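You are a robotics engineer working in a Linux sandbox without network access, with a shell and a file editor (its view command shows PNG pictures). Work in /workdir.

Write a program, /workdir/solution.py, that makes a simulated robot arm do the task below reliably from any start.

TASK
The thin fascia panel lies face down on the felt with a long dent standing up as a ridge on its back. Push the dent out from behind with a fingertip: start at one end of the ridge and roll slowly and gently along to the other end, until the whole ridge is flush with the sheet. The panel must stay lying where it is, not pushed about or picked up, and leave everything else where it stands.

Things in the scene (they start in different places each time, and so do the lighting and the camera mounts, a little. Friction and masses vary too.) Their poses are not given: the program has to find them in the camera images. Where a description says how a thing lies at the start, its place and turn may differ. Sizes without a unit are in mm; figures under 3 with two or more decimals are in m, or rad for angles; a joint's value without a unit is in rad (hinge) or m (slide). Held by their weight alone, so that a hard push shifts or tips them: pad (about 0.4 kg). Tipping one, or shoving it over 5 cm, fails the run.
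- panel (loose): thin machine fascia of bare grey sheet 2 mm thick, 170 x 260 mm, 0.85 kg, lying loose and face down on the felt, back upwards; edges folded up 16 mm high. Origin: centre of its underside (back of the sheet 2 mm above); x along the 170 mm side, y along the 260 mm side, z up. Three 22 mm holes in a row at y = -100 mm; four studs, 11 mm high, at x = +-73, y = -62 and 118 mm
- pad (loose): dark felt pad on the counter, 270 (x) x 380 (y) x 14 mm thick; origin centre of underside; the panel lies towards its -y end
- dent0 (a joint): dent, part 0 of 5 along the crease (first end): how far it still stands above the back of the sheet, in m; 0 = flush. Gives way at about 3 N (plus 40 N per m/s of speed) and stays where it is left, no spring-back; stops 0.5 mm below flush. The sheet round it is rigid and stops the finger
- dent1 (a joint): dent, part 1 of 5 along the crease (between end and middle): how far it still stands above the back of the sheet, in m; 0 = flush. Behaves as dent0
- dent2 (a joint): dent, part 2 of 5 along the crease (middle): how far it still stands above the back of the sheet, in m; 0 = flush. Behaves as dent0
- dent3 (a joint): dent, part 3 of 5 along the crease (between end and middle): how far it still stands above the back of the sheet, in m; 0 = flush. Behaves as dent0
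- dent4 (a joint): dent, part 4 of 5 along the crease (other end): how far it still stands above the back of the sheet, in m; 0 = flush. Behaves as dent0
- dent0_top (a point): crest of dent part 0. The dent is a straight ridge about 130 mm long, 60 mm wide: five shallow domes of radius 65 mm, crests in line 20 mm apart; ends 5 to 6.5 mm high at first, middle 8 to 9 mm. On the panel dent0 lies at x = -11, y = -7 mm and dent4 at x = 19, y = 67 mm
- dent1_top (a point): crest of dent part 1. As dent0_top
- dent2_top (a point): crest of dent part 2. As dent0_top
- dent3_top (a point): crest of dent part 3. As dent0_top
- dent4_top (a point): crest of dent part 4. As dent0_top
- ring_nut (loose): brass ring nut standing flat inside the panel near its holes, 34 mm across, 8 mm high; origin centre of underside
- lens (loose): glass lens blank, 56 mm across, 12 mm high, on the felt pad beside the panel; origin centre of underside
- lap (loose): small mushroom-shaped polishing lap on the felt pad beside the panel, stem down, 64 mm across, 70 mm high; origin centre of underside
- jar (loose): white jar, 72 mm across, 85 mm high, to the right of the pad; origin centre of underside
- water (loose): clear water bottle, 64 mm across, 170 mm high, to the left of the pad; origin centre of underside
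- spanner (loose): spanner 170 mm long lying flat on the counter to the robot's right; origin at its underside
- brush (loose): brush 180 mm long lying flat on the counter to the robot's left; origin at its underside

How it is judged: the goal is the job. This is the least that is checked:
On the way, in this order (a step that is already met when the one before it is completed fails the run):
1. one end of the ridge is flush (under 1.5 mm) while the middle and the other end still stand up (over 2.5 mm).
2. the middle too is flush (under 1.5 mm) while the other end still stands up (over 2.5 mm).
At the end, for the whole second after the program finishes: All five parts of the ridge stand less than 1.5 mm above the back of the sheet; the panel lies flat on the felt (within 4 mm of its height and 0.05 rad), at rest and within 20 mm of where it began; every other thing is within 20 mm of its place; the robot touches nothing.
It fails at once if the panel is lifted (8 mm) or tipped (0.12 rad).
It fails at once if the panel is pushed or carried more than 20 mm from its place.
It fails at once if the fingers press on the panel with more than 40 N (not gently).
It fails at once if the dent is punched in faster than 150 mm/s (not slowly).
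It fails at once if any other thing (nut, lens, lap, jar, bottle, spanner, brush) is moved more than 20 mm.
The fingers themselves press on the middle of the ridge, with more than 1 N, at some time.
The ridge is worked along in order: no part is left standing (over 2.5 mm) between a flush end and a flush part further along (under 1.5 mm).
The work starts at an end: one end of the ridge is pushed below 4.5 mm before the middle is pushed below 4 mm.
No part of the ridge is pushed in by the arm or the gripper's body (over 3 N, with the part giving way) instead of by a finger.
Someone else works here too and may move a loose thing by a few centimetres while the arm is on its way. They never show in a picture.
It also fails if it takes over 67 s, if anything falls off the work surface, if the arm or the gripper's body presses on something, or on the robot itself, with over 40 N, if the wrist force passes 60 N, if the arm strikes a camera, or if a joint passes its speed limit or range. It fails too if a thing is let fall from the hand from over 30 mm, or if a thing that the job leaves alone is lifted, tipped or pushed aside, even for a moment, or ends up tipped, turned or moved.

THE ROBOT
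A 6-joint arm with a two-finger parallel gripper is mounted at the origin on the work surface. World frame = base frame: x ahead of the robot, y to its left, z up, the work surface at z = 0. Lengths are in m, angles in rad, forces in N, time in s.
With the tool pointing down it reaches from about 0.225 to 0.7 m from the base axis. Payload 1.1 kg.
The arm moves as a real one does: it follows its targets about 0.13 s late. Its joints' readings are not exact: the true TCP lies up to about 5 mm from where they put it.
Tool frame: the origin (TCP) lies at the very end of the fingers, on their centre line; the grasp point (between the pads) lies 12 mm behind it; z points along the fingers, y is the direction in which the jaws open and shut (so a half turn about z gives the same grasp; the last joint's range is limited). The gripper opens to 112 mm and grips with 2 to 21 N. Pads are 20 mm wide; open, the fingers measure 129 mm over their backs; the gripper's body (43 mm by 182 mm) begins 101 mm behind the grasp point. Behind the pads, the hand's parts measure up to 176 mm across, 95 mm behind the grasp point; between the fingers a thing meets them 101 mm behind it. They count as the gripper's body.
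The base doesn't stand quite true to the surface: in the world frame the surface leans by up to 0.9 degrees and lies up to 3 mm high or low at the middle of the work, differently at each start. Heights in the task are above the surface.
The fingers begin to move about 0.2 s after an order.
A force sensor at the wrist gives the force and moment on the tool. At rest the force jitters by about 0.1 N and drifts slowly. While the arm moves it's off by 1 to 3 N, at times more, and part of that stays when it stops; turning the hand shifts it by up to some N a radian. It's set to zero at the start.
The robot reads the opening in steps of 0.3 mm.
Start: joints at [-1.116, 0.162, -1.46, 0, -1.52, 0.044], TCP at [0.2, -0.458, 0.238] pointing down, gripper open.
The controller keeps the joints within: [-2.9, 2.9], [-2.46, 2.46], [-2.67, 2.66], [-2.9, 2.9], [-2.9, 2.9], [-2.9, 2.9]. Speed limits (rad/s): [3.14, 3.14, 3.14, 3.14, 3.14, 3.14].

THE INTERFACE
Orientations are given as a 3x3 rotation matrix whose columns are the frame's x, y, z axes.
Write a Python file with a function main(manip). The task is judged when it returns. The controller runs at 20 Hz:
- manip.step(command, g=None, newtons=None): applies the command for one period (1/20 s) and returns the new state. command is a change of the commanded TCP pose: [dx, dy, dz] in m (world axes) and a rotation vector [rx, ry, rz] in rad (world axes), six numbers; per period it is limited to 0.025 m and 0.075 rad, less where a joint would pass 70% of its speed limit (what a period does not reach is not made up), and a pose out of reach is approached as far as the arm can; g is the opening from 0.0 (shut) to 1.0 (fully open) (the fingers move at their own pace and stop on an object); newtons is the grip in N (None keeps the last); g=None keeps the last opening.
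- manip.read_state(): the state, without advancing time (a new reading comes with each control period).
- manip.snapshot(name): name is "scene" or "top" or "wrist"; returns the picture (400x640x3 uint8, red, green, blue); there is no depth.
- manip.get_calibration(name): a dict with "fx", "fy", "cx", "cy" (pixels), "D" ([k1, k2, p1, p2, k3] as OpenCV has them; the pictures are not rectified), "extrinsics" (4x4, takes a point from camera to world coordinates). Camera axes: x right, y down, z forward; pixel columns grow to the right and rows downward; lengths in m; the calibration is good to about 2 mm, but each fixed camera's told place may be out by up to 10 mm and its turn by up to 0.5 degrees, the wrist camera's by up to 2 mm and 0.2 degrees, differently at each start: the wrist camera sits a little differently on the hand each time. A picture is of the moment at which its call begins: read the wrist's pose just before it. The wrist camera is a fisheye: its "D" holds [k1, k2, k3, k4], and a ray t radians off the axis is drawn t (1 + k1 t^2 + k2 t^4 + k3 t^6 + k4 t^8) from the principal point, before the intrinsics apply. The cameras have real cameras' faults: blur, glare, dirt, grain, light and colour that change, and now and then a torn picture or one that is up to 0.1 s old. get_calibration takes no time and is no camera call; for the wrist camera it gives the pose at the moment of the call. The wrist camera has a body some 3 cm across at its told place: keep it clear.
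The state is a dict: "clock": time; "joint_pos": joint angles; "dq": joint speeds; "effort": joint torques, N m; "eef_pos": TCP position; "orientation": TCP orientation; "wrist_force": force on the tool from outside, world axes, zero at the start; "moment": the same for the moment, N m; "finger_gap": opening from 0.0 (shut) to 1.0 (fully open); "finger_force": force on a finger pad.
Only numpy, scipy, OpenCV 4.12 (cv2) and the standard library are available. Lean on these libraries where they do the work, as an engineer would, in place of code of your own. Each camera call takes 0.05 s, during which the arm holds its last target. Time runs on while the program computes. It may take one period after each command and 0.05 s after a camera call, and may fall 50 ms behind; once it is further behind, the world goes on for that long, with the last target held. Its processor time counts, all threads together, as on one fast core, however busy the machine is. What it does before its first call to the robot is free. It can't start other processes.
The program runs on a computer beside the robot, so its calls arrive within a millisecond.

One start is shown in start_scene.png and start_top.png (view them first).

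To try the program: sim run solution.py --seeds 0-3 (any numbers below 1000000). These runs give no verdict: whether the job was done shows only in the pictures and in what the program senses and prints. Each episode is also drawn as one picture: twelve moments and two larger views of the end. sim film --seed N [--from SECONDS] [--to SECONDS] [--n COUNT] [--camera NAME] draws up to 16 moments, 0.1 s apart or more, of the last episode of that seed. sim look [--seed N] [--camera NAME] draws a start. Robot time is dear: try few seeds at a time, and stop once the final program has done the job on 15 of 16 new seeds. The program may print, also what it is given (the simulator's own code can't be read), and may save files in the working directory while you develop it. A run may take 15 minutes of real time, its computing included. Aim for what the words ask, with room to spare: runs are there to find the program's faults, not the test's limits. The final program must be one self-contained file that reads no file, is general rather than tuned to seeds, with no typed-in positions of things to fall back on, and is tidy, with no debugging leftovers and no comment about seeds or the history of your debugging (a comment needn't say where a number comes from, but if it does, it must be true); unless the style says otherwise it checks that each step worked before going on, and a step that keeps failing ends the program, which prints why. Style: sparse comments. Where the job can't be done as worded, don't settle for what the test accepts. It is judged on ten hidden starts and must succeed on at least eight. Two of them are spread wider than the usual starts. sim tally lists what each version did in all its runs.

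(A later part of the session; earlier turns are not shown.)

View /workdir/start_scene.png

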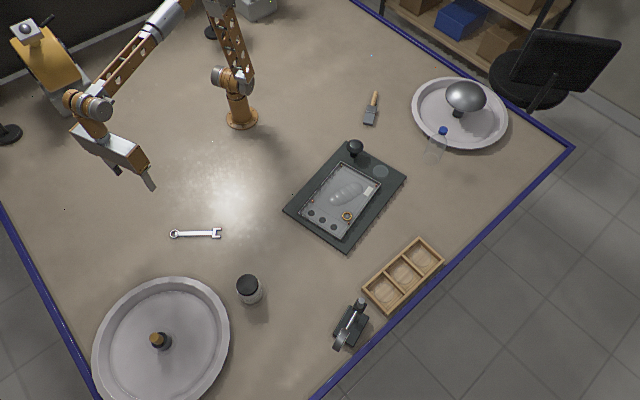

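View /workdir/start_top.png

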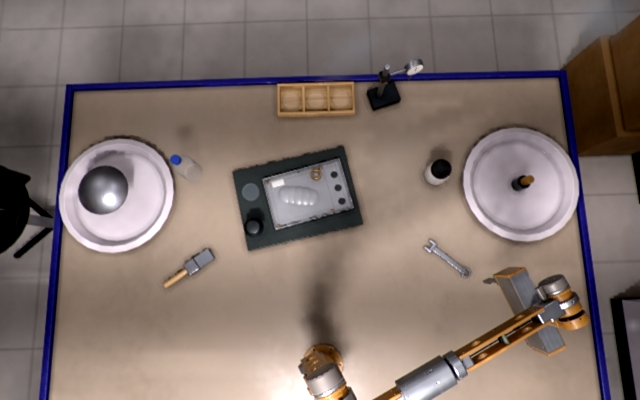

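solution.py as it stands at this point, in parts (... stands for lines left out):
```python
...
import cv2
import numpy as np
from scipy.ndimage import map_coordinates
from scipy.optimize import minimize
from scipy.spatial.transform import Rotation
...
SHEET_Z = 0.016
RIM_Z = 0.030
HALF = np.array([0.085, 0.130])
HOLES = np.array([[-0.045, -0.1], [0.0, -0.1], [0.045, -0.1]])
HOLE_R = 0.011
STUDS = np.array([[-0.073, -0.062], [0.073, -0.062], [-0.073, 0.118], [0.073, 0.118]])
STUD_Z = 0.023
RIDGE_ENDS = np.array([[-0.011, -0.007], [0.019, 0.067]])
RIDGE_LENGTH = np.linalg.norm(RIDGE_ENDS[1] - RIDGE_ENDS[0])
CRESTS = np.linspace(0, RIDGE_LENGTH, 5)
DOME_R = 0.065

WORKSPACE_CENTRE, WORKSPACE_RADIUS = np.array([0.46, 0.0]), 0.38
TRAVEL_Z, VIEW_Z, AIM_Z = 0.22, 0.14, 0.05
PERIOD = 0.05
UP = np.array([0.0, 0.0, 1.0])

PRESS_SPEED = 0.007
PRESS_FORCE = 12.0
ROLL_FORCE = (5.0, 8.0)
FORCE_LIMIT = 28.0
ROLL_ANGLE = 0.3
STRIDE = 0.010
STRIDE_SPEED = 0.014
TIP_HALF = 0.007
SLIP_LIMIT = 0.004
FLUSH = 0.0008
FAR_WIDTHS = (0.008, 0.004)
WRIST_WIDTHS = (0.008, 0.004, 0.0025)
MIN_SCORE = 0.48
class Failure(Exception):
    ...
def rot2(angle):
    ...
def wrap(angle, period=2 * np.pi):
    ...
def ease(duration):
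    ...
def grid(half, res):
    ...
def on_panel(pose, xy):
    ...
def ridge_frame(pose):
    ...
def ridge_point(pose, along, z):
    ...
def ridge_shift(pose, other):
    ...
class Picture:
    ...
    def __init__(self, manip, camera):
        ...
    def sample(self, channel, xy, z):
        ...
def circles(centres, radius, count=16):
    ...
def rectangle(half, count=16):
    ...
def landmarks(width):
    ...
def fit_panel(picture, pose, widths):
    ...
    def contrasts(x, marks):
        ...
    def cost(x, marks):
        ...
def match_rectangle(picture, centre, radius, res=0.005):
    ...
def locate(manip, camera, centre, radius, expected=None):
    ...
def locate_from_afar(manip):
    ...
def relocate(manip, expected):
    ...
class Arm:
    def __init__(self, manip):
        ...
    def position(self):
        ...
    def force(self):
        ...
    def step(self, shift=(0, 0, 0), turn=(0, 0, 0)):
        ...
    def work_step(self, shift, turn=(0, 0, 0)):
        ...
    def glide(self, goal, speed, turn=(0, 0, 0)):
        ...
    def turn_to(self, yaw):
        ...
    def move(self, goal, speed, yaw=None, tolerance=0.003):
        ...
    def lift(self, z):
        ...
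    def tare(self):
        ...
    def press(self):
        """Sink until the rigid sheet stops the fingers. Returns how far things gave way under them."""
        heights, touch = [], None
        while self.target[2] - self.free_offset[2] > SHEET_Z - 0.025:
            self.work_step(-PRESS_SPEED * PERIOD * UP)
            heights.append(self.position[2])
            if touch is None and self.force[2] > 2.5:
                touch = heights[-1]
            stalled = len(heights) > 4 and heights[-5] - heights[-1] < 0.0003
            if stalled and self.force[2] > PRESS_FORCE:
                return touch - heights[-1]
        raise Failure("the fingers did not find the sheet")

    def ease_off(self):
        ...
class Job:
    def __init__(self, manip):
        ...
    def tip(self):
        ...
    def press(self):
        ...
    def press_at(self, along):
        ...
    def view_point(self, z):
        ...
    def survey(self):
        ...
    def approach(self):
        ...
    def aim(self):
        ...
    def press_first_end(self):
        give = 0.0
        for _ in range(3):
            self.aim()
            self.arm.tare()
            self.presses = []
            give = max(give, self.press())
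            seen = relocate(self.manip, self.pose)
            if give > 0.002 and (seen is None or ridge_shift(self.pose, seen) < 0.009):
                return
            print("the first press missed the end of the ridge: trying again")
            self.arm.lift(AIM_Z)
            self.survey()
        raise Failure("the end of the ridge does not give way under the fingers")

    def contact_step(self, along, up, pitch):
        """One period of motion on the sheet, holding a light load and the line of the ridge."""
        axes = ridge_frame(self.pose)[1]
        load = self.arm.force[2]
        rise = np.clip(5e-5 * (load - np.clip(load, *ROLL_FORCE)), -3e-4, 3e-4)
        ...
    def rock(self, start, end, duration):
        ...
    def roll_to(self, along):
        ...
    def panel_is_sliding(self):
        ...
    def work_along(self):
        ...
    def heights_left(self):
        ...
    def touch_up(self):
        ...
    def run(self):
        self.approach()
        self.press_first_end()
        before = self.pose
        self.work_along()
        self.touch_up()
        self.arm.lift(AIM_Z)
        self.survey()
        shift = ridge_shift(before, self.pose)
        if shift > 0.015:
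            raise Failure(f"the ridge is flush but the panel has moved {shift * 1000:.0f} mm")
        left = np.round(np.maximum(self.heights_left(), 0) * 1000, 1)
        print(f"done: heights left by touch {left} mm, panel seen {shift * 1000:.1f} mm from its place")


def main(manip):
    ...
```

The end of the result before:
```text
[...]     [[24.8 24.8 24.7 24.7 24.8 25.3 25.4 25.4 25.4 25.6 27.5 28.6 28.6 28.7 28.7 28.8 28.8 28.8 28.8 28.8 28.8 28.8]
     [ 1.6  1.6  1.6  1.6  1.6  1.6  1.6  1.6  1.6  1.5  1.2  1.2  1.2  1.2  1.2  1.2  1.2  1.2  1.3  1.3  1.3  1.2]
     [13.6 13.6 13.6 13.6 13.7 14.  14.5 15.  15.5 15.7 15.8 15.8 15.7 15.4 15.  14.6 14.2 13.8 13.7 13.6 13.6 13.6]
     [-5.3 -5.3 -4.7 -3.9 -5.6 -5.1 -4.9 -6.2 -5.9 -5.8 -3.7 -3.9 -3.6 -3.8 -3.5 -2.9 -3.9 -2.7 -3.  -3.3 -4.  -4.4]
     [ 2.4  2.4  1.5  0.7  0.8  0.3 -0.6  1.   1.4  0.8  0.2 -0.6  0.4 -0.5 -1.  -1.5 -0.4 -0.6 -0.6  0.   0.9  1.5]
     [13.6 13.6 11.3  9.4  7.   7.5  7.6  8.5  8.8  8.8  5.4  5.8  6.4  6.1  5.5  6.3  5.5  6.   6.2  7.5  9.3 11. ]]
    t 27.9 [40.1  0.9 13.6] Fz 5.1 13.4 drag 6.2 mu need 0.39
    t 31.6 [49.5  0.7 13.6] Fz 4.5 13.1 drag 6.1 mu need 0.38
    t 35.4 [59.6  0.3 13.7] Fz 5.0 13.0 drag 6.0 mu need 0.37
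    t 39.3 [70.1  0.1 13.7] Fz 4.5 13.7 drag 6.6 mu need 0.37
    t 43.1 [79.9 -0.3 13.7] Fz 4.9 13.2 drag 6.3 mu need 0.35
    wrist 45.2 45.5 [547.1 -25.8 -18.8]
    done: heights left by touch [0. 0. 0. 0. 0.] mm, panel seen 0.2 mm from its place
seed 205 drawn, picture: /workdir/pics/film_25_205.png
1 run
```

```bash
cd /workdir; rm -f data/r_*; python3 - <<'E'
s=open('solution.py').read()
def rep(a,b):
    global s
    assert s.count(a)==1,a
    s=s.replace(a,b)
rep("            self.work_step(-PRESS_SPEED * PERIOD * UP)\n","            self.work_step(-(SEEK_SPEED if touch is None else PRESS_SPEED) * PERIOD * UP)\n")
rep("PRESS_SPEED = 0.007\n","SEEK_SPEED = 0.013\nPRESS_SPEED = 0.007\n")
rep('''            print("the first press missed the end of the ridge: trying again")
            self.arm.lift(AIM_Z)
            self.survey()
''','''            self.arm.lift(AIM_Z)
            previous = self.pose
            self.survey()
            if give > 0.002 and ridge_shift(previous, self.pose) < 0.004:
                self.arm.move(ridge_point(self.pose, 0.0, AIM_Z), 0.12)
                self.press_at(0.0)
                return
            print("the first press missed the end of the ridge: trying again")
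''')
open('solution.py','w').write(s)
E
sed -i 's/^VERB=4/VERB=0/' wrap.txt; cat solution.py wrap.txt > dev.py
cat dev.py > dev_fb.py; cat >> dev_fb.py <<'E'
_ap=Job.approach
def ap(self):
    _ap(self); self.pose=self.pose+[.025,-.025,.1]
Job.approach=ap
_sl=Job.panel_is_sliding
Job.panel_is_sliding=lambda self: _sl(self) or len(self.presses)>2
E
sim run dev_fb.py --seeds 201; sim run dev.py --seeds 203; sim film --seed 203 --from 17 --to 22 --n 12 --camera wrist
```

```text
seed 201: ran (44.7 s, 2.6 s of it while the program computed)
  peaks (forces smoothed over 0.04 s; joint_speed as a share of its limit): {'wrist_N': 15.99, 'joint_speed': 0.25}
  printed:
    top 0.0 0.4 [ 582.  -138.6  -16.3]
    wrist 3.4 3.8 [ 581.7 -144.   -15.9]
    wrist 5.6 6.7 None
    wrist 7.8 8.2 [ 581.9 -144.6  -15.7]
    the panel has moved: aiming again
    wrist 9.6 10.0 [ 581.7 -144.3  -15.6]
    wrist 14.4 14.8 [ 581.6 -145.1  -15.5]
    t 19.4 [11.4 -3.  10.1] Fz 4.1 13.4 drag 7.0 mu need 0.37
    t 23.1 [22.7 -1.4 10.2] Fz 4.0 13.3 drag 7.0 mu need 0.4
    the panel has begun to slide: lifting the tip between presses from here on
    wrist 43.0 43.4 [ 581.6 -143.9  -15.8]
    done: heights left by touch [0. 0. 0. 0. 0.] mm, panel seen 0.7 mm from its place
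seed 201 drawn, picture: /workdir/pics/film_26_201.png
1 run
seed 203: ran (42.23 s, 1.73 s of it while the program computed)
  peaks (forces smoothed over 0.04 s; joint_speed as a share of its limit): {'wrist_N': 15.72, 'joint_speed': 0.28}
  printed:
    top 0.0 0.7 [ 449.5 -111.8  -26.7]
    wrist 3.5 3.9 [ 448.7 -125.4  -26.7]
    wrist 5.5 5.9 [ 448.  -126.2  -26.7]
    wrist 9.5 9.9 [ 448.6 -125.7  -26.9]
    t 13.8 [10.4 -0.6 15.8] Fz 4.6 14.6 drag 5.8 mu need 0.36
    t 17.1 [20.8  0.7 15.7] Fz 2.1 13.5 drag 6.2 mu need 0.38
    t 20.6 [30.5  0.7 15.7] Fz 3.0 13.1 drag 5.6 mu need 0.33
    t 24.1 [39.4  0.4 15.7] Fz 1.8 13.9 drag 6.1 mu need 0.35
    t 27.8 [50.6 -0.1 15.6] Fz 1.7 13.2 drag 6.2 mu need 0.33
    t 31.4 [59.5 -0.2 15.6] Fz 2.0 14.2 drag 6.3 mu need 0.35
    t 34.9 [70.2  0.1 15.6] Fz 2.5 13.1 drag 6.1 mu need 0.33
    t 38.5 [79.7  0.1 15.5] Fz 2.6 13.2 drag 5.7 mu need 0.34
    wrist 40.5 40.9 [ 448.6 -125.8  -26.7]
    done: heights left by touch [0. 0. 0. 0. 0.] mm, panel seen 0.4 mm from its place
seed 203 drawn, picture: /workdir/pics/film_27_203.png
1 run
picture: /workdir/pics/part_0_203.png
```

View /workdir/pics/part_0_203.png

```bash
cd /workdir; cat solution.py
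```

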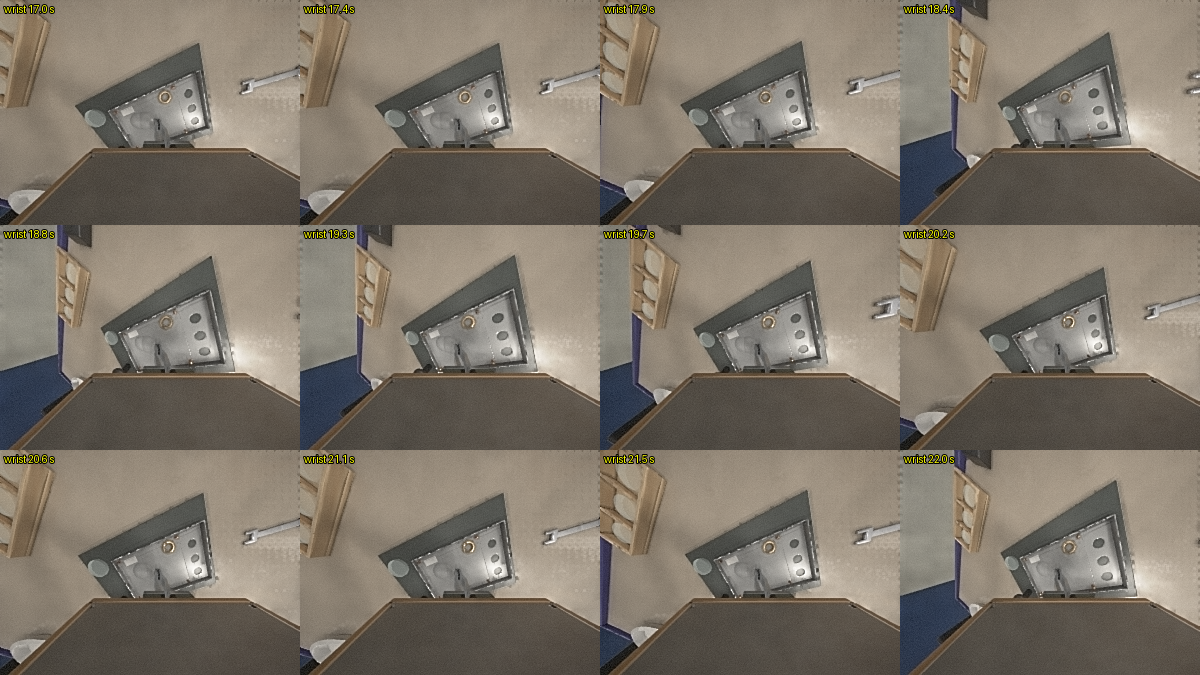

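```text
"""Push the ridge out of the fascia panel by rolling the closed fingertips along it, heel to toe.

A tip slid flat into the ridge can drag the loose panel. So the toe is raised, the heel
moves up on sheet that is already flat, and the toe rolls down on the next piece of ridge.
"""
import cv2
import numpy as np
from scipy.ndimage import map_coordinates
from scipy.optimize import minimize
from scipy.spatial.transform import Rotation

# Panel geometry in its own frame, heights above the counter. A pose is (x, y, yaw).
SHEET_Z = 0.016
RIM_Z = 0.030
HALF = np.array([0.085, 0.130])
HOLES = np.array([[-0.045, -0.1], [0.0, -0.1], [0.045, -0.1]])
HOLE_R = 0.011
STUDS = np.array([[-0.073, -0.062], [0.073, -0.062], [-0.073, 0.118], [0.073, 0.118]])
STUD_Z = 0.023
RIDGE_ENDS = np.array([[-0.011, -0.007], [0.019, 0.067]])
RIDGE_LENGTH = np.linalg.norm(RIDGE_ENDS[1] - RIDGE_ENDS[0])
CRESTS = np.linspace(0, RIDGE_LENGTH, 5)
DOME_R = 0.065

WORKSPACE_CENTRE, WORKSPACE_RADIUS = np.array([0.46, 0.0]), 0.38
TRAVEL_Z, VIEW_Z, AIM_Z = 0.22, 0.14, 0.05
PERIOD = 0.05
UP = np.array([0.0, 0.0, 1.0])

SEEK_SPEED = 0.013
PRESS_SPEED = 0.007
PRESS_FORCE = 12.0
ROLL_FORCE = (5.0, 8.0)
FORCE_LIMIT = 28.0
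ROLL_ANGLE = 0.3
STRIDE = 0.010
STRIDE_SPEED = 0.014
TIP_HALF = 0.007
SLIP_LIMIT = 0.004
FLUSH = 0.0008

FAR_WIDTHS = (0.008, 0.004)
WRIST_WIDTHS = (0.008, 0.004, 0.0025)
MIN_SCORE = 0.48


class Failure(Exception):
    pass


def rot2(angle):
    c, s = np.cos(angle), np.sin(angle)
    return np.array([[c, -s], [s, c]])


def wrap(angle, period=2 * np.pi):
    return (angle + period / 2) % period - period / 2


def ease(duration):
    u = np.linspace(0, 1, int(duration / PERIOD) + 1)
    return u * u * (3 - 2 * u)


def grid(half, res):
    nx, ny = np.round(np.asarray(half) / res).astype(int)
    return res * np.dstack(np.meshgrid(np.arange(-nx, nx + 1), np.arange(-ny, ny + 1)))


def on_panel(pose, xy):
    return np.asarray(xy) @ rot2(pose[2]).T + pose[:2]


def ridge_frame(pose):
    """The first crest, and a matrix whose columns point along and across the ridge."""
    first, last = on_panel(pose, RIDGE_ENDS)
    return first, rot2(np.arctan2(*(last - first)[::-1]))


def ridge_point(pose, along, z):
    first, axes = ridge_frame(pose)
    return np.append(first + along * axes[:, 0], z)


def ridge_shift(pose, other):
    return np.linalg.norm(on_panel(pose, RIDGE_ENDS) - on_panel(other, RIDGE_ENDS), axis=1).max()


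class Picture:
    """Brightness and redness of one camera picture, on a log scale."""

    def __init__(self, manip, camera):
        self.cal = manip.get_calibration(camera)
        self.fisheye = camera == "wrist"
        rgb = manip.snapshot(camera)
        if self.fisheye:
            rgb = cv2.medianBlur(rgb, 3)
        level = cv2.GaussianBlur(np.log(rgb.astype(np.float32) + 8), (0, 0), 0.7)
        self.brightness = cv2.cvtColor(level, cv2.COLOR_RGB2GRAY)
        self.redness = level[..., 0] - level[..., 2]

    def sample(self, channel, xy, z):
        cal = self.cal
        frame = np.asarray(cal["extrinsics"])
        points = np.column_stack([xy, np.broadcast_to(z, len(xy))])
        local = ((points - frame[:3, 3]) @ frame[:3, :3])[:, None]
        k = np.array([[cal["fx"], 0, cal["cx"]], [0, cal["fy"], cal["cy"]], [0, 0, 1.0]])
        d = np.asarray(cal["D"], float)
        if self.fisheye:
            pixels = cv2.fisheye.distortPoints(local[..., :2] / np.maximum(local[..., 2:], 1e-3), k, d)
        else:
            pixels = cv2.projectPoints(local, np.zeros(3), np.zeros(3), k, d)[0]
        return map_coordinates(channel, pixels[:, 0].T[::-1], order=1, mode="nearest")


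def circles(centres, radius, count=16):
    turn = np.linspace(0, 2 * np.pi, count, endpoint=False)
    return (centres[:, None] + radius * np.column_stack([np.cos(turn), np.sin(turn)])).reshape(-1, 2)


def rectangle(half, count=16):
    t = np.linspace(-0.9, 0.9, count)
    sides = (np.eye(2), -np.eye(2), np.eye(2)[::-1], -np.eye(2)[::-1])
    return np.vstack([half * out + HALF * np.outer(t, side) for out, side in sides])


def landmarks(width):
    """Rims, holes and studs: each as points that should outshine their partners, and a height."""
    return [(np.vstack([rectangle(HALF - width), rectangle(HALF + width)]), RIM_Z),
            (np.vstack([circles(HOLES, HOLE_R + width), circles(HOLES, HOLE_R - width)]), SHEET_Z),
            (np.vstack([circles(STUDS, width / 2), circles(STUDS, 0.007 + width)]), STUD_Z)]


def fit_panel(picture, pose, widths):
    """Refine a pose, coarse to fine. Returns it with its score, which is 0 for a poor fit."""
    area = on_panel(pose, grid(HALF + 0.02, 0.01).reshape(-1, 2))
    spread = np.ptp(np.percentile(picture.sample(picture.brightness, area, SHEET_Z), [15, 80]))
    channels = [(picture.brightness, max(0.3 * spread, 0.05))] * 2 + [(picture.redness, 0.25)]
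    unit = np.array([0.001, 0.001, 0.01, 0.001])

    def contrasts(x, marks):
        trial, dz = (x * unit)[:3], x[3] * unit[3]
        result = []
        for (points, z), (channel, scale) in zip(marks, channels):
            high, low = picture.sample(channel, on_panel(trial, points), z + dz).reshape(2, -1)
            result.append(np.tanh((high - low) / scale).mean())
        return np.array(result)

    def cost(x, marks):
        return (x[3] * unit[3] / 0.03) ** 2 - contrasts(x, marks).mean()

    x = np.append(pose, 0.0) / unit
    for width in widths:
        marks = landmarks(width)
        simplex = np.vstack([x, x + np.eye(4) * width / unit[0]])
        x = minimize(cost, x, args=(marks,), method="Nelder-Mead",
                     options={"initial_simplex": simplex, "xatol": 0.1, "fatol": 1e-3}).x
    scores = contrasts(x, marks)
    return (x * unit)[:3], scores.mean() if scores.mean() > MIN_SCORE else 0.0


def match_rectangle(picture, centre, radius, res=0.005):
    """Best pose, up to a half turn, of a bright panel-sized rectangle on a dark ground."""
    cells = grid(HALF + 0.02, res)
    template = np.clip(0.5 - (np.abs(cells) - HALF).max(axis=2) / res, 0, 1).astype(np.float32)
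    cells = grid([radius + HALF[1] + 0.02] * 2, res)
    plan = picture.sample(picture.brightness, cells.reshape(-1, 2) + centre, SHEET_Z).reshape(cells.shape[:2])
    middle = len(plan) // 2
    matches = []
    for degrees in range(-90, 90, 4):
        turn = cv2.getRotationMatrix2D((middle, middle), degrees, 1)
        turned = cv2.warpAffine(plan, turn, plan.shape, borderMode=cv2.BORDER_REFLECT)
        _, score, _, corner = cv2.minMaxLoc(cv2.matchTemplate(turned, template, cv2.TM_CCOEFF_NORMED))
        offset = res * (np.array(corner) + np.array(template.shape[::-1]) // 2 - middle)
        yaw = np.radians(degrees)
        matches.append((score, *(centre + rot2(yaw) @ offset), yaw))
    return np.array(max(matches)[1:])


def locate(manip, camera, centre, radius, expected=None):
    """The panel's pose once two pictures agree on it, or None."""
    widths, tolerance = (WRIST_WIDTHS, 0.003) if camera == "wrist" else (FAR_WIDTHS, 0.008)
    seen = []
    for _ in range(5):
        picture = Picture(manip, camera)
        guess = match_rectangle(picture, centre, radius)
        guesses = [guess, guess + [0, 0, np.pi]] + ([] if expected is None else [expected])
        pose, score = max((fit_panel(picture, g, widths) for g in guesses), key=lambda fit: fit[1])
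        if score > 0:
            if any(ridge_shift(pose, earlier) < tolerance for earlier in seen):
                return pose
            seen.append(pose)
    return None


def locate_from_afar(manip):
    for camera in ("top", "scene"):
        pose = locate(manip, camera, WORKSPACE_CENTRE, WORKSPACE_RADIUS)
        if pose is not None:
            return pose
    raise Failure("neither fixed camera shows the panel")


def relocate(manip, expected):
    return locate(manip, "wrist", expected[:2], 0.09, expected)


class Arm:
    def __init__(self, manip):
        self.manip = manip
        self.state = manip.read_state()
        self.target = self.position.copy()
        self.free_offset = np.zeros(3)  # target minus position when touching nothing
        self.zero = np.zeros(3)

    @property
    def position(self):
        return np.asarray(self.state["eef_pos"])

    @property
    def force(self):
        return self.state["wrist_force"] - self.zero

    def step(self, shift=(0, 0, 0), turn=(0, 0, 0)):
        self.state = self.manip.step(np.concatenate([shift, turn]), g=0.0)
        self.target = self.target + shift

    def work_step(self, shift, turn=(0, 0, 0)):
        self.step(shift, turn)
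        if np.linalg.norm(self.force) > FORCE_LIMIT:
            raise Failure("the fingers met too much resistance")

    def glide(self, goal, speed, turn=(0, 0, 0)):
        shift, turn = goal + self.free_offset - self.target, np.asarray(turn)
        duration = max(1.5 * np.linalg.norm(shift) / speed, 1.5 * np.linalg.norm(turn), 0.3)
        for share in np.diff(ease(duration)):
            self.step(share * shift, share * turn)

    def turn_to(self, yaw):
        """Rotation vector that points the tool down at this yaw, without passing through a half turn."""
        now = np.asarray(self.state["orientation"])
        heading = np.arctan2(now[1, 0], now[0, 0])
        upright = Rotation.from_euler("xz", [np.pi, heading])
        return (upright * Rotation.from_matrix(now).inv()).as_rotvec() + (yaw - heading) * UP

    def move(self, goal, speed, yaw=None, tolerance=0.003):
        """Go to a point in free air and come to rest there."""
        for _ in range(4):
            self.glide(goal, speed, (0, 0, 0) if yaw is None else self.turn_to(yaw))
            for _ in range(6):
                self.step()
            self.free_offset = self.target - self.position
            if np.linalg.norm(self.position - goal) < tolerance:
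                return
        if np.linalg.norm(self.position - goal) > 2 * tolerance:
            raise Failure(f"the arm does not reach {np.round(goal, 3)}")

    def lift(self, z):
        """Let go of any sideways load, then rise."""
        goal = np.append(self.position[:2], max(z, self.position[2]))
        if np.linalg.norm((self.target - self.free_offset - goal)[:2]) > 0.003:
            self.glide(np.append(goal[:2], self.target[2] - self.free_offset[2]), 0.04)
        self.glide(goal, 0.08)

    def tare(self):
        readings = []
        for _ in range(4):
            self.step()
            readings.append(self.state["wrist_force"])
        self.zero = np.mean(readings, axis=0)

    def press(self):
        """Sink until the rigid sheet stops the fingers. Returns how far things gave way under them."""
        heights, touch = [], None
        while self.target[2] - self.free_offset[2] > SHEET_Z - 0.025:
            self.work_step(-(SEEK_SPEED if touch is None else PRESS_SPEED) * PERIOD * UP)
            heights.append(self.position[2])
            if touch is None and self.force[2] > 2.5:
                touch = heights[-1]
            stalled = len(heights) > 4 and heights[-5] - heights[-1] < 0.0003
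            if stalled and self.force[2] > PRESS_FORCE:
                return touch - heights[-1]
        raise Failure("the fingers did not find the sheet")

    def ease_off(self):
        for _ in range(30):
            if self.force[2] < ROLL_FORCE[1] + 2.5:
                return
            self.work_step(0.01 * PERIOD * UP)


class Job:
    def __init__(self, manip):
        self.manip = manip
        self.arm = Arm(manip)
        self.pose = None
        self.yaw = None
        self.presses = []  # where the sheet stopped the tip

    def tip(self):
        """The fingertip's place along and across the ridge, and its height."""
        first, axes = ridge_frame(self.pose)
        return np.append((self.arm.position[:2] - first) @ axes, self.arm.position[2])

    def press(self):
        give = self.arm.press()
        self.presses.append(self.tip())
        return give

    def press_at(self, along):
        clear = self.presses[0][2] + 0.014
        self.arm.lift(clear)
        self.arm.move(ridge_point(self.pose, along, clear), 0.06, tolerance=0.004)
        self.arm.tare()
        self.press()

    def view_point(self, z):
        # The camera sits out along the tool's x axis, so the hand stands back to centre it.
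        camera_side = np.array([np.cos(self.yaw), np.sin(self.yaw)])
        return np.append(self.pose[:2] - 0.05 * camera_side, z)

    def survey(self):
        """Find the panel from above it, where the wrist camera sees all of it."""
        for z in (VIEW_Z, TRAVEL_Z):
            self.arm.move(self.view_point(z), 0.18, tolerance=0.012)
            pose = relocate(self.manip, self.pose)
            if pose is not None:
                self.pose = pose
                return
        raise Failure("the wrist camera does not show the panel")

    def approach(self):
        self.pose = locate_from_afar(self.manip)
        azimuth = np.arctan2(self.pose[1], self.pose[0])
        across = ridge_frame(self.pose)[1][:, 1]
        self.yaw = azimuth + wrap(np.arctan2(across[1], across[0]) - azimuth, np.pi)
        self.arm.glide(self.view_point(TRAVEL_Z), 0.35, self.arm.turn_to(self.yaw))
        self.survey()

    def aim(self):
        """Hover over the first crest once a fresh look finds the panel where it was."""
        for _ in range(4):
            previous = self.pose
            start = ridge_point(previous, 0.0, AIM_Z)
            self.arm.move(start, 0.12, self.yaw)
            seen = relocate(self.manip, previous)
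            if seen is not None and ridge_shift(previous, seen) < 0.006:
                return
            self.survey()
            if ridge_shift(previous, self.pose) < 0.004:
                self.arm.move(start, 0.12, self.yaw)
                return
            print("the panel has moved: aiming again")
        raise Failure("the panel keeps moving")

    def press_first_end(self):
        give = 0.0
        for _ in range(3):
            self.aim()
            self.arm.tare()
            self.presses = []
            give = max(give, self.press())
            seen = relocate(self.manip, self.pose)
            if give > 0.002 and (seen is None or ridge_shift(self.pose, seen) < 0.009):
                return
            self.arm.lift(AIM_Z)
            previous = self.pose
            self.survey()
            if give > 0.002 and ridge_shift(previous, self.pose) < 0.004:
                self.arm.move(ridge_point(self.pose, 0.0, AIM_Z), 0.12)
                self.press_at(0.0)
                return
            print("the first press missed the end of the ridge: trying again")
        raise Failure("the end of the ridge does not give way under the fingers")

    def contact_step(self, along, up, pitch):
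        """One period of motion on the sheet, holding a light load and the line of the ridge."""
        axes = ridge_frame(self.pose)[1]
        load = self.arm.force[2]
        rise = np.clip(5e-5 * (load - np.clip(load, *ROLL_FORCE)), -3e-4, 3e-4)
        steer = np.clip(-0.01 * self.tip()[1], -1e-4, 1e-4)
        self.arm.work_step(np.append(axes @ [along, steer], up + rise), np.append(-pitch * axes[:, 1], 0))

    def rock(self, start, end, duration):
        """Pitch the hand about the heel of the tip; a positive angle raises the toe."""
        angles = start + (end - start) * ease(duration)
        for change in np.diff([TIP_HALF * np.cos(angles), TIP_HALF * np.sin(angles), angles]).T:
            self.contact_step(*change)

    def roll_to(self, along):
        self.arm.ease_off()
        self.rock(0.0, ROLL_ANGLE, 0.9)
        for _ in range(int(0.035 / STRIDE_SPEED / PERIOD)):
            if self.tip()[0] > along - 0.002:
                break
            self.contact_step(STRIDE_SPEED * PERIOD, 0.0, 0.0)
        else:
            raise Failure("the fingertip does not move along the sheet")
        self.rock(ROLL_ANGLE, 0.0, 1.1)
        self.press()

    def panel_is_sliding(self):
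        for _ in range(2):
            pose, score = fit_panel(Picture(self.manip, "wrist"), self.pose, WRIST_WIDTHS)
            if score == 0 or np.linalg.norm(pose[:2] - self.pose[:2]) < SLIP_LIMIT:
                return False
        self.pose = pose
        return True

    def work_along(self):
        sliding = False
        for along in np.linspace(0, RIDGE_LENGTH, round(RIDGE_LENGTH / STRIDE) + 1)[1:]:
            if sliding:
                self.press_at(along)
                continue
            self.roll_to(along)
            sliding = self.panel_is_sliding()
            if sliding:
                print("the panel has begun to slide: lifting the tip between presses from here on")

    def heights_left(self):
        """How high each dome can still stand, given where the tip has been pressed."""
        along, across, z = np.array(self.presses).T
        above = z - np.polyval(np.polyfit(along, z, 1), along)
        miss = np.maximum(np.hypot(along - CRESTS[:, None], across) - TIP_HALF / 2, 0)
        return (above + miss ** 2 / (2 * DOME_R)).min(axis=1)

    def touch_up(self):
        for along, height in zip(CRESTS, self.heights_left()):
            if height > FLUSH:
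                print(f"up to {height * 1000:.1f} mm left at {along * 1000:.0f} mm: pressing again")
                self.press_at(along)
        if self.heights_left().max() > FLUSH:
            raise Failure("part of the ridge is still standing")

    def run(self):
        self.approach()
        self.press_first_end()
        before = self.pose
        self.work_along()
        self.touch_up()
        self.arm.lift(AIM_Z)
        self.survey()
        shift = ridge_shift(before, self.pose)
        if shift > 0.015:
            raise Failure(f"the ridge is flush but the panel has moved {shift * 1000:.0f} mm")
        left = np.round(np.maximum(self.heights_left(), 0) * 1000, 1)
        print(f"done: heights left by touch {left} mm, panel seen {shift * 1000:.1f} mm from its place")


def main(manip):
    job = Job(manip)
    try:
        job.run()
    except Failure as failure:
        print(f"stopped: {failure}")
        job.arm.lift(VIEW_Z)
```

```bash
cd /workdir; sed -i 's/if give > 0.002 and (seen is None or ridge_shift(self.pose, seen) < 0.009):/if give > 0.002 and seen is not None and ridge_shift(self.pose, seen) < 0.009:/; s/int(0.035 \/ STRIDE_SPEED/int(4 * STRIDE \/ STRIDE_SPEED/' solution.py; sim run solution.py --seeds 3000-3007
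```

```text
seed 3000: ran (45.73 s, 1.68 s of it while the program computed)
  peaks (forces smoothed over 0.04 s; joint_speed as a share of its limit): {'wrist_N': 14.89, 'joint_speed': 0.24}
  printed:
    done: heights left by touch [0. 0. 0. 0. 0.] mm, panel seen 0.4 mm from its place
seed 3001: ran (44.33 s, 1.63 s of it while the program computed)
  peaks (forces smoothed over 0.04 s; joint_speed as a share of its limit): {'wrist_N': 15.07, 'joint_speed': 0.27}
  printed:
    done: heights left by touch [0. 0. 0. 0. 0.] mm, panel seen 0.1 mm from its place
seed 3002: ran (45.1 s, 1.65 s of it while the program computed)
  peaks (forces smoothed over 0.04 s; joint_speed as a share of its limit): {'wrist_N': 14.97, 'joint_speed': 0.26}
  printed:
    done: heights left by touch [0. 0. 0. 0. 0.] mm, panel seen 0.4 mm from its place
seed 3003: ran (44.1 s, 1.9 s of it while the program computed)
  peaks (forces smoothed over 0.04 s; joint_speed as a share of its limit): {'wrist_N': 15.36, 'joint_speed': 0.28}
  printed:
    done: heights left by touch [0. 0. 0. 0. 0.] mm, panel seen 0.1 mm from its place
seed 3004: ran (47.87 s, 2.67 s of it while the program computed)
  peaks (forces smoothed over 0.04 s; joint_speed as a share of its limit): {'wrist_N': 15.88, 'joint_speed': 0.26}
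  printed:
    done: heights left by touch [0. 0. 0. 0. 0.] mm, panel seen 0.3 mm from its place
seed 3005: ran (43.17 s, 2.12 s of it while the program computed)
  peaks (forces smoothed over 0.04 s; joint_speed as a share of its limit): {'wrist_N': 16.21, 'joint_speed': 0.31}
  printed:
    done: heights left by touch [0. 0. 0. 0. 0.] mm, panel seen 0.2 mm from its place
seed 3006: ran (43.6 s, 2.05 s of it while the program computed)
  peaks (forces smoothed over 0.04 s; joint_speed as a share of its limit): {'wrist_N': 15.96, 'joint_speed': 0.3}
  printed:
    done: heights left by touch [0. 0. 0. 0. 0.] mm, panel seen 0.4 mm from its place
seed 3007: ran (45.12 s, 2.12 s of it while the program computed)
  peaks (forces smoothed over 0.04 s; joint_speed as a share of its limit): {'wrist_N': 15.2, 'joint_speed': 0.29}
  printed:
    done: heights left by touch [0. 0. 0. 0. 0.] mm, panel seen 0.1 mm from its place
seed 3000 drawn, picture: /workdir/pics/film_35_3000.png
seed 3001 drawn, picture: /workdir/pics/film_35_3001.png
seed 3002 drawn, picture: /workdir/pics/film_35_3002.png
seed 3003 drawn, picture: /workdir/pics/film_35_3003.png
seed 3004 drawn, picture: /workdir/pics/film_35_3004.png
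seed 3005 drawn, picture: /workdir/pics/film_35_3005.png
seed 3006 drawn, picture: /workdir/pics/film_35_3006.png
seed 3007 drawn, picture: /workdir/pics/film_35_3007.png
8 run
```

```bash
cd /workdir; sim run solution.py --seeds 3008-3015 | grep -v drawn; python3 - <<'E'
import cv2,glob,numpy as np
F=sorted(glob.glob('pics/film_*_30??.png'),key=lambda f:f[-8:])
T=[cv2.resize(cv2.imread(f)[770:1000,150:470],None,fx=1.3,fy=1.3,interpolation=cv2.INTER_CUBIC) for f in F]
cv2.imwrite('m.png',np.vstack([np.hstack(T[i:i+4]) for i in range(0,16,4)]))
T=[]
for f in F:
    I=cv2.imread(f);T.append(np.hstack([I[30:210,60:290],I[480:660,960:1190]]))
cv2.imwrite('m2.png',np.vstack([np.hstack(T[i:i+4]) for i in range(0,16,4)]))
E
sim tally
```

View /workdir/m.png

View /workdir/m2.png

```text
seed 3008: ran (46.43 s, 2.12 s of it while the program computed)
  peaks (forces smoothed over 0.04 s; joint_speed as a share of its limit): {'wrist_N': 15.09, 'joint_speed': 0.25}
  printed:
    done: heights left by touch [0. 0. 0. 0. 0.] mm, panel seen 0.2 mm from its place
seed 3009: ran (46.42 s, 2.22 s of it while the program computed)
  peaks (forces smoothed over 0.04 s; joint_speed as a share of its limit): {'wrist_N': 14.99, 'joint_speed': 0.26}
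  printed:
    done: heights left by touch [0. 0. 0. 0. 0.] mm, panel seen 0.1 mm from its place
seed 3010: ran (43.68 s, 2.33 s of it while the program computed)
  peaks (forces smoothed over 0.04 s; joint_speed as a share of its limit): {'wrist_N': 15.6, 'joint_speed': 0.28}
  printed:
    done: heights left by touch [0. 0. 0. 0. 0.] mm, panel seen 0.2 mm from its place
seed 3011: ran (45.13 s, 2.27 s of it while the program computed)
  peaks (forces smoothed over 0.04 s; joint_speed as a share of its limit): {'wrist_N': 15.13, 'joint_speed': 0.26}
  printed:
    done: heights left by touch [0. 0. 0. 0. 0.] mm, panel seen 0.3 mm from its place
seed 3012: ran (43.44 s, 2.34 s of it while the program computed)
  peaks (forces smoothed over 0.04 s; joint_speed as a share of its limit): {'wrist_N': 15.83, 'joint_speed': 0.27}
  printed:
    done: heights left by touch [0. 0. 0. 0. 0.] mm, panel seen 0.2 mm from its place
seed 3013: ran (42.99 s, 1.44 s of it while the program computed)
  peaks (forces smoothed over 0.04 s; joint_speed as a share of its limit): {'wrist_N': 16.3, 'joint_speed': 0.26}
  printed:
    done: heights left by touch [0. 0. 0. 0. 0.] mm, panel seen 0.1 mm from its place
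seed 3014: ran (46.13 s, 2.17 s of it while the program computed)
  peaks (forces smoothed over 0.04 s; joint_speed as a share of its limit): {'wrist_N': 16.18, 'joint_speed': 0.29}
  printed:
    done: heights left by touch [0. 0. 0. 0. 0.] mm, panel seen 0.5 mm from its place
seed 3015: ran (42.62 s, 2.02 s of it while the program computed)
  peaks (forces smoothed over 0.04 s; joint_speed as a share of its limit): {'wrist_N': 15.89, 'joint_speed': 0.3}
  printed:
    done: heights left by touch [0. 0. 0. 0. 0.] mm, panel seen 0.3 mm from its place
8 run
versions 1-2: 3 runs
version 3, p2.py: 3 runs, on seeds 2-4; peak wrist force 16 N, highest fall 0 mm, largest shift of a thing to be left alone 0 mm
version 4, p3.py: 3 runs, on seeds 5-7; peak wrist force 8 N, highest fall 0 mm, largest shift of a thing to be left alone 19 mm
version 5, dev.py: 4 runs, on seeds 120-123; peak wrist force 16 N, highest fall 0 mm, largest shift of a thing to be left alone 0 mm
version 6, dev_fb.py: 1 runs, on seeds 106; peak wrist force 14 N, highest fall 0 mm, largest shift of a thing to be left alone 0 mm
version 7, dev_fb.py: 1 runs, on seeds 120; peak wrist force 15 N, highest fall 0 mm, largest shift of a thing to be left alone 7 mm
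version 8, dev_fb.py: 1 runs, on seeds 121; peak wrist force 19 N, highest fall 0 mm, largest shift of a thing to be left alone 6 mm
version 9, dev.py: 6 runs, on seeds 200-205; peak wrist force 19 N, highest fall 0 mm, largest shift of a thing to be left alone 6 mm
version 10, p4.py: 1 runs, on seeds 202; peak wrist force 15 N, highest fall 0 mm, largest shift of a thing to be left alone 0 mm
version 11, dev.py: 2 runs, on seeds 202,205; peak wrist force 15 N, highest fall 0 mm, largest shift of a thing to be left alone 0 mm
version 12, dev_fb.py: 1 runs, on seeds 201; peak wrist force 16 N, highest fall 0 mm, largest shift of a thing to be left alone 0 mm
version 13, dev.py: 1 runs, on seeds 203; peak wrist force 16 N, highest fall 0 mm, largest shift of a thing to be left alone 0 mm
version 14, solution.py as it stands: 16 runs, on seeds 3000-3015; peak wrist force 16 N, highest fall 0 mm, largest shift of a thing to be left alone 0 mm
```

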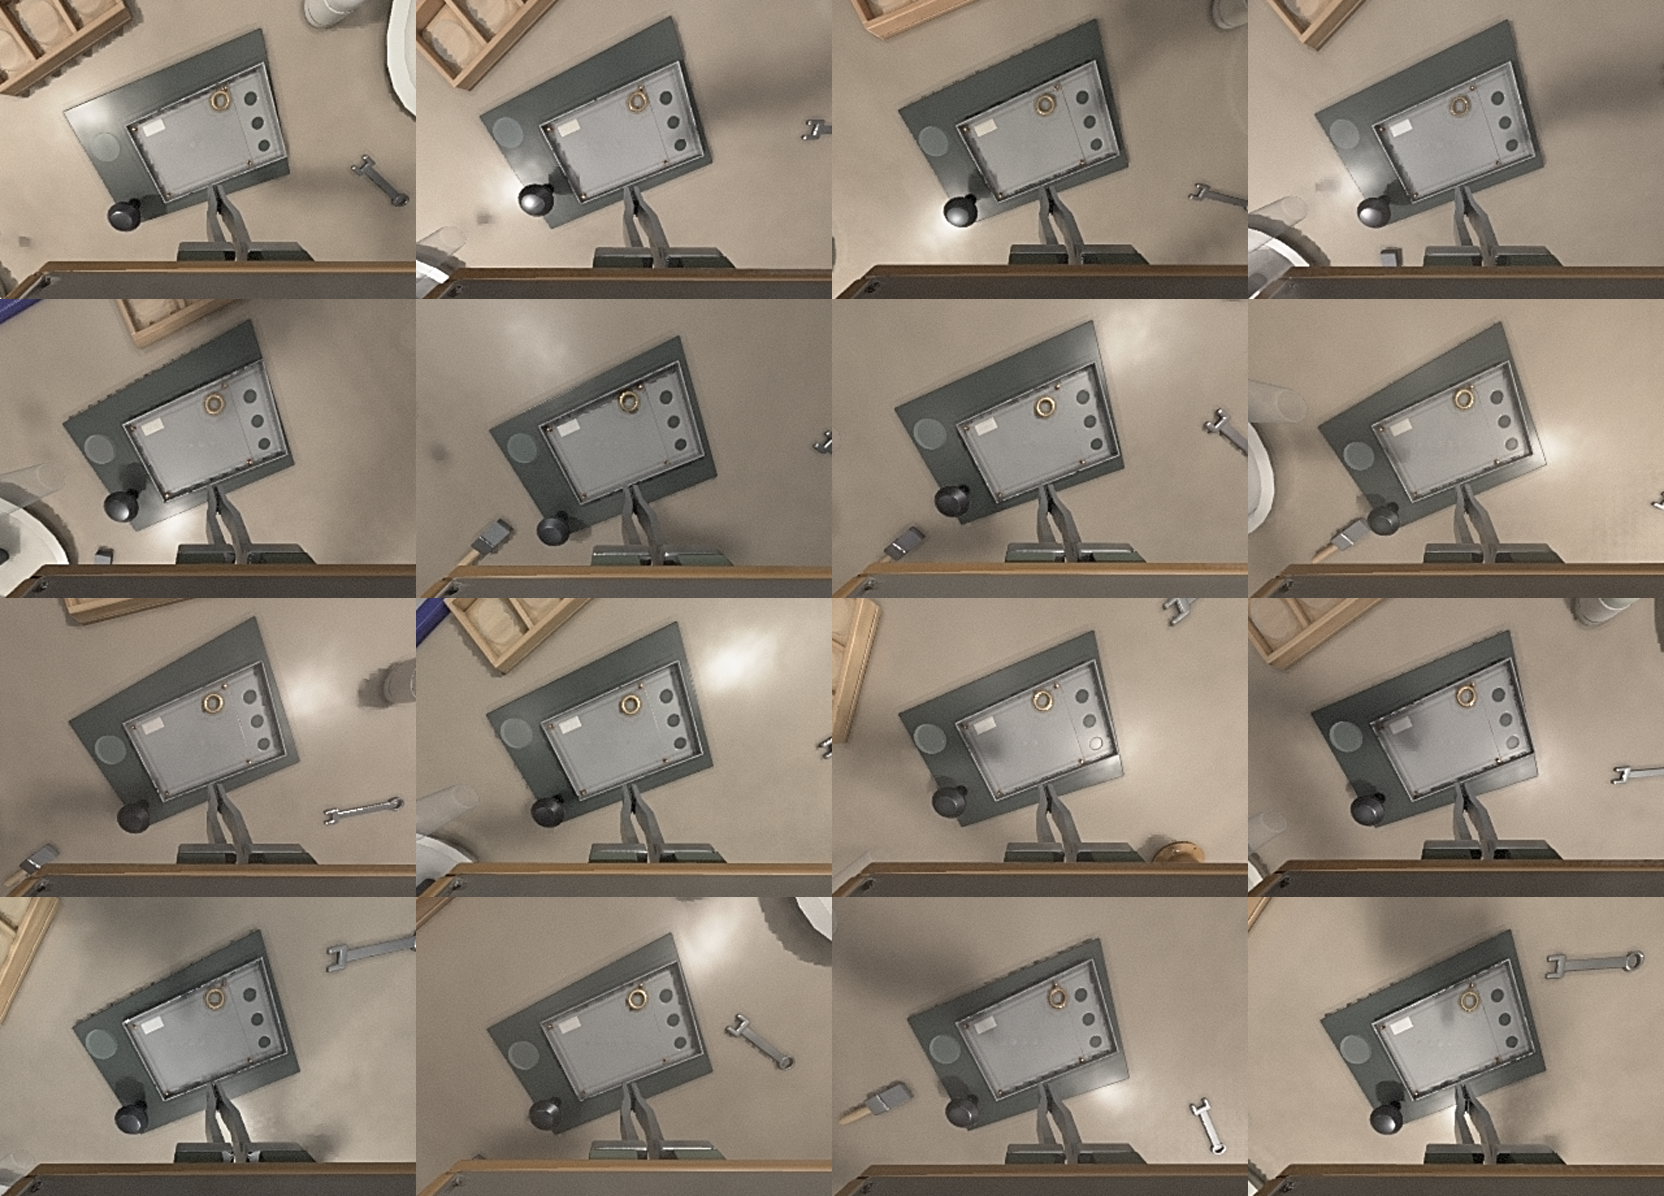

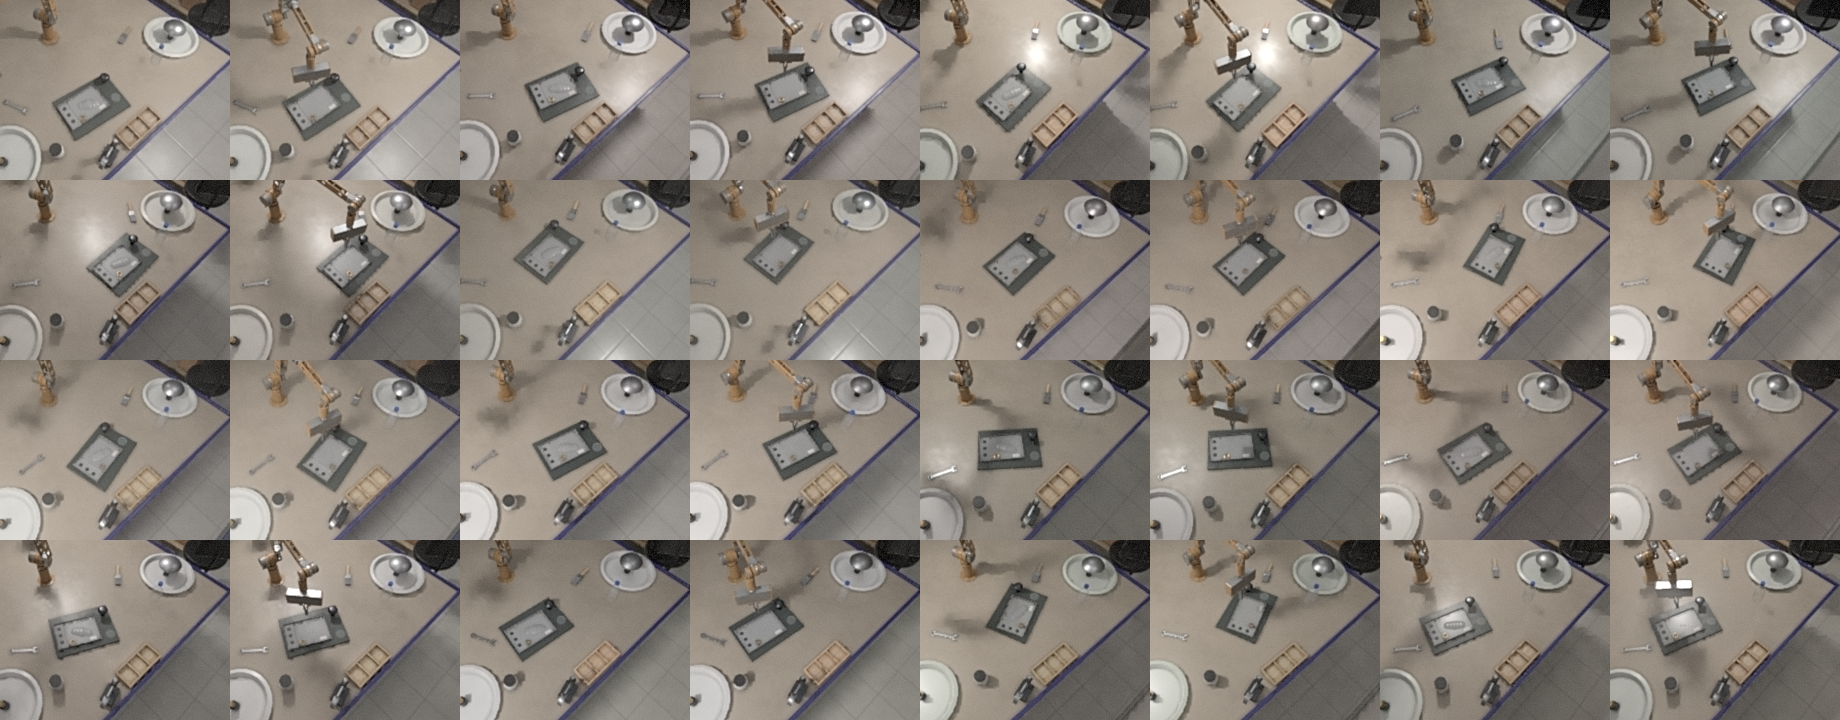

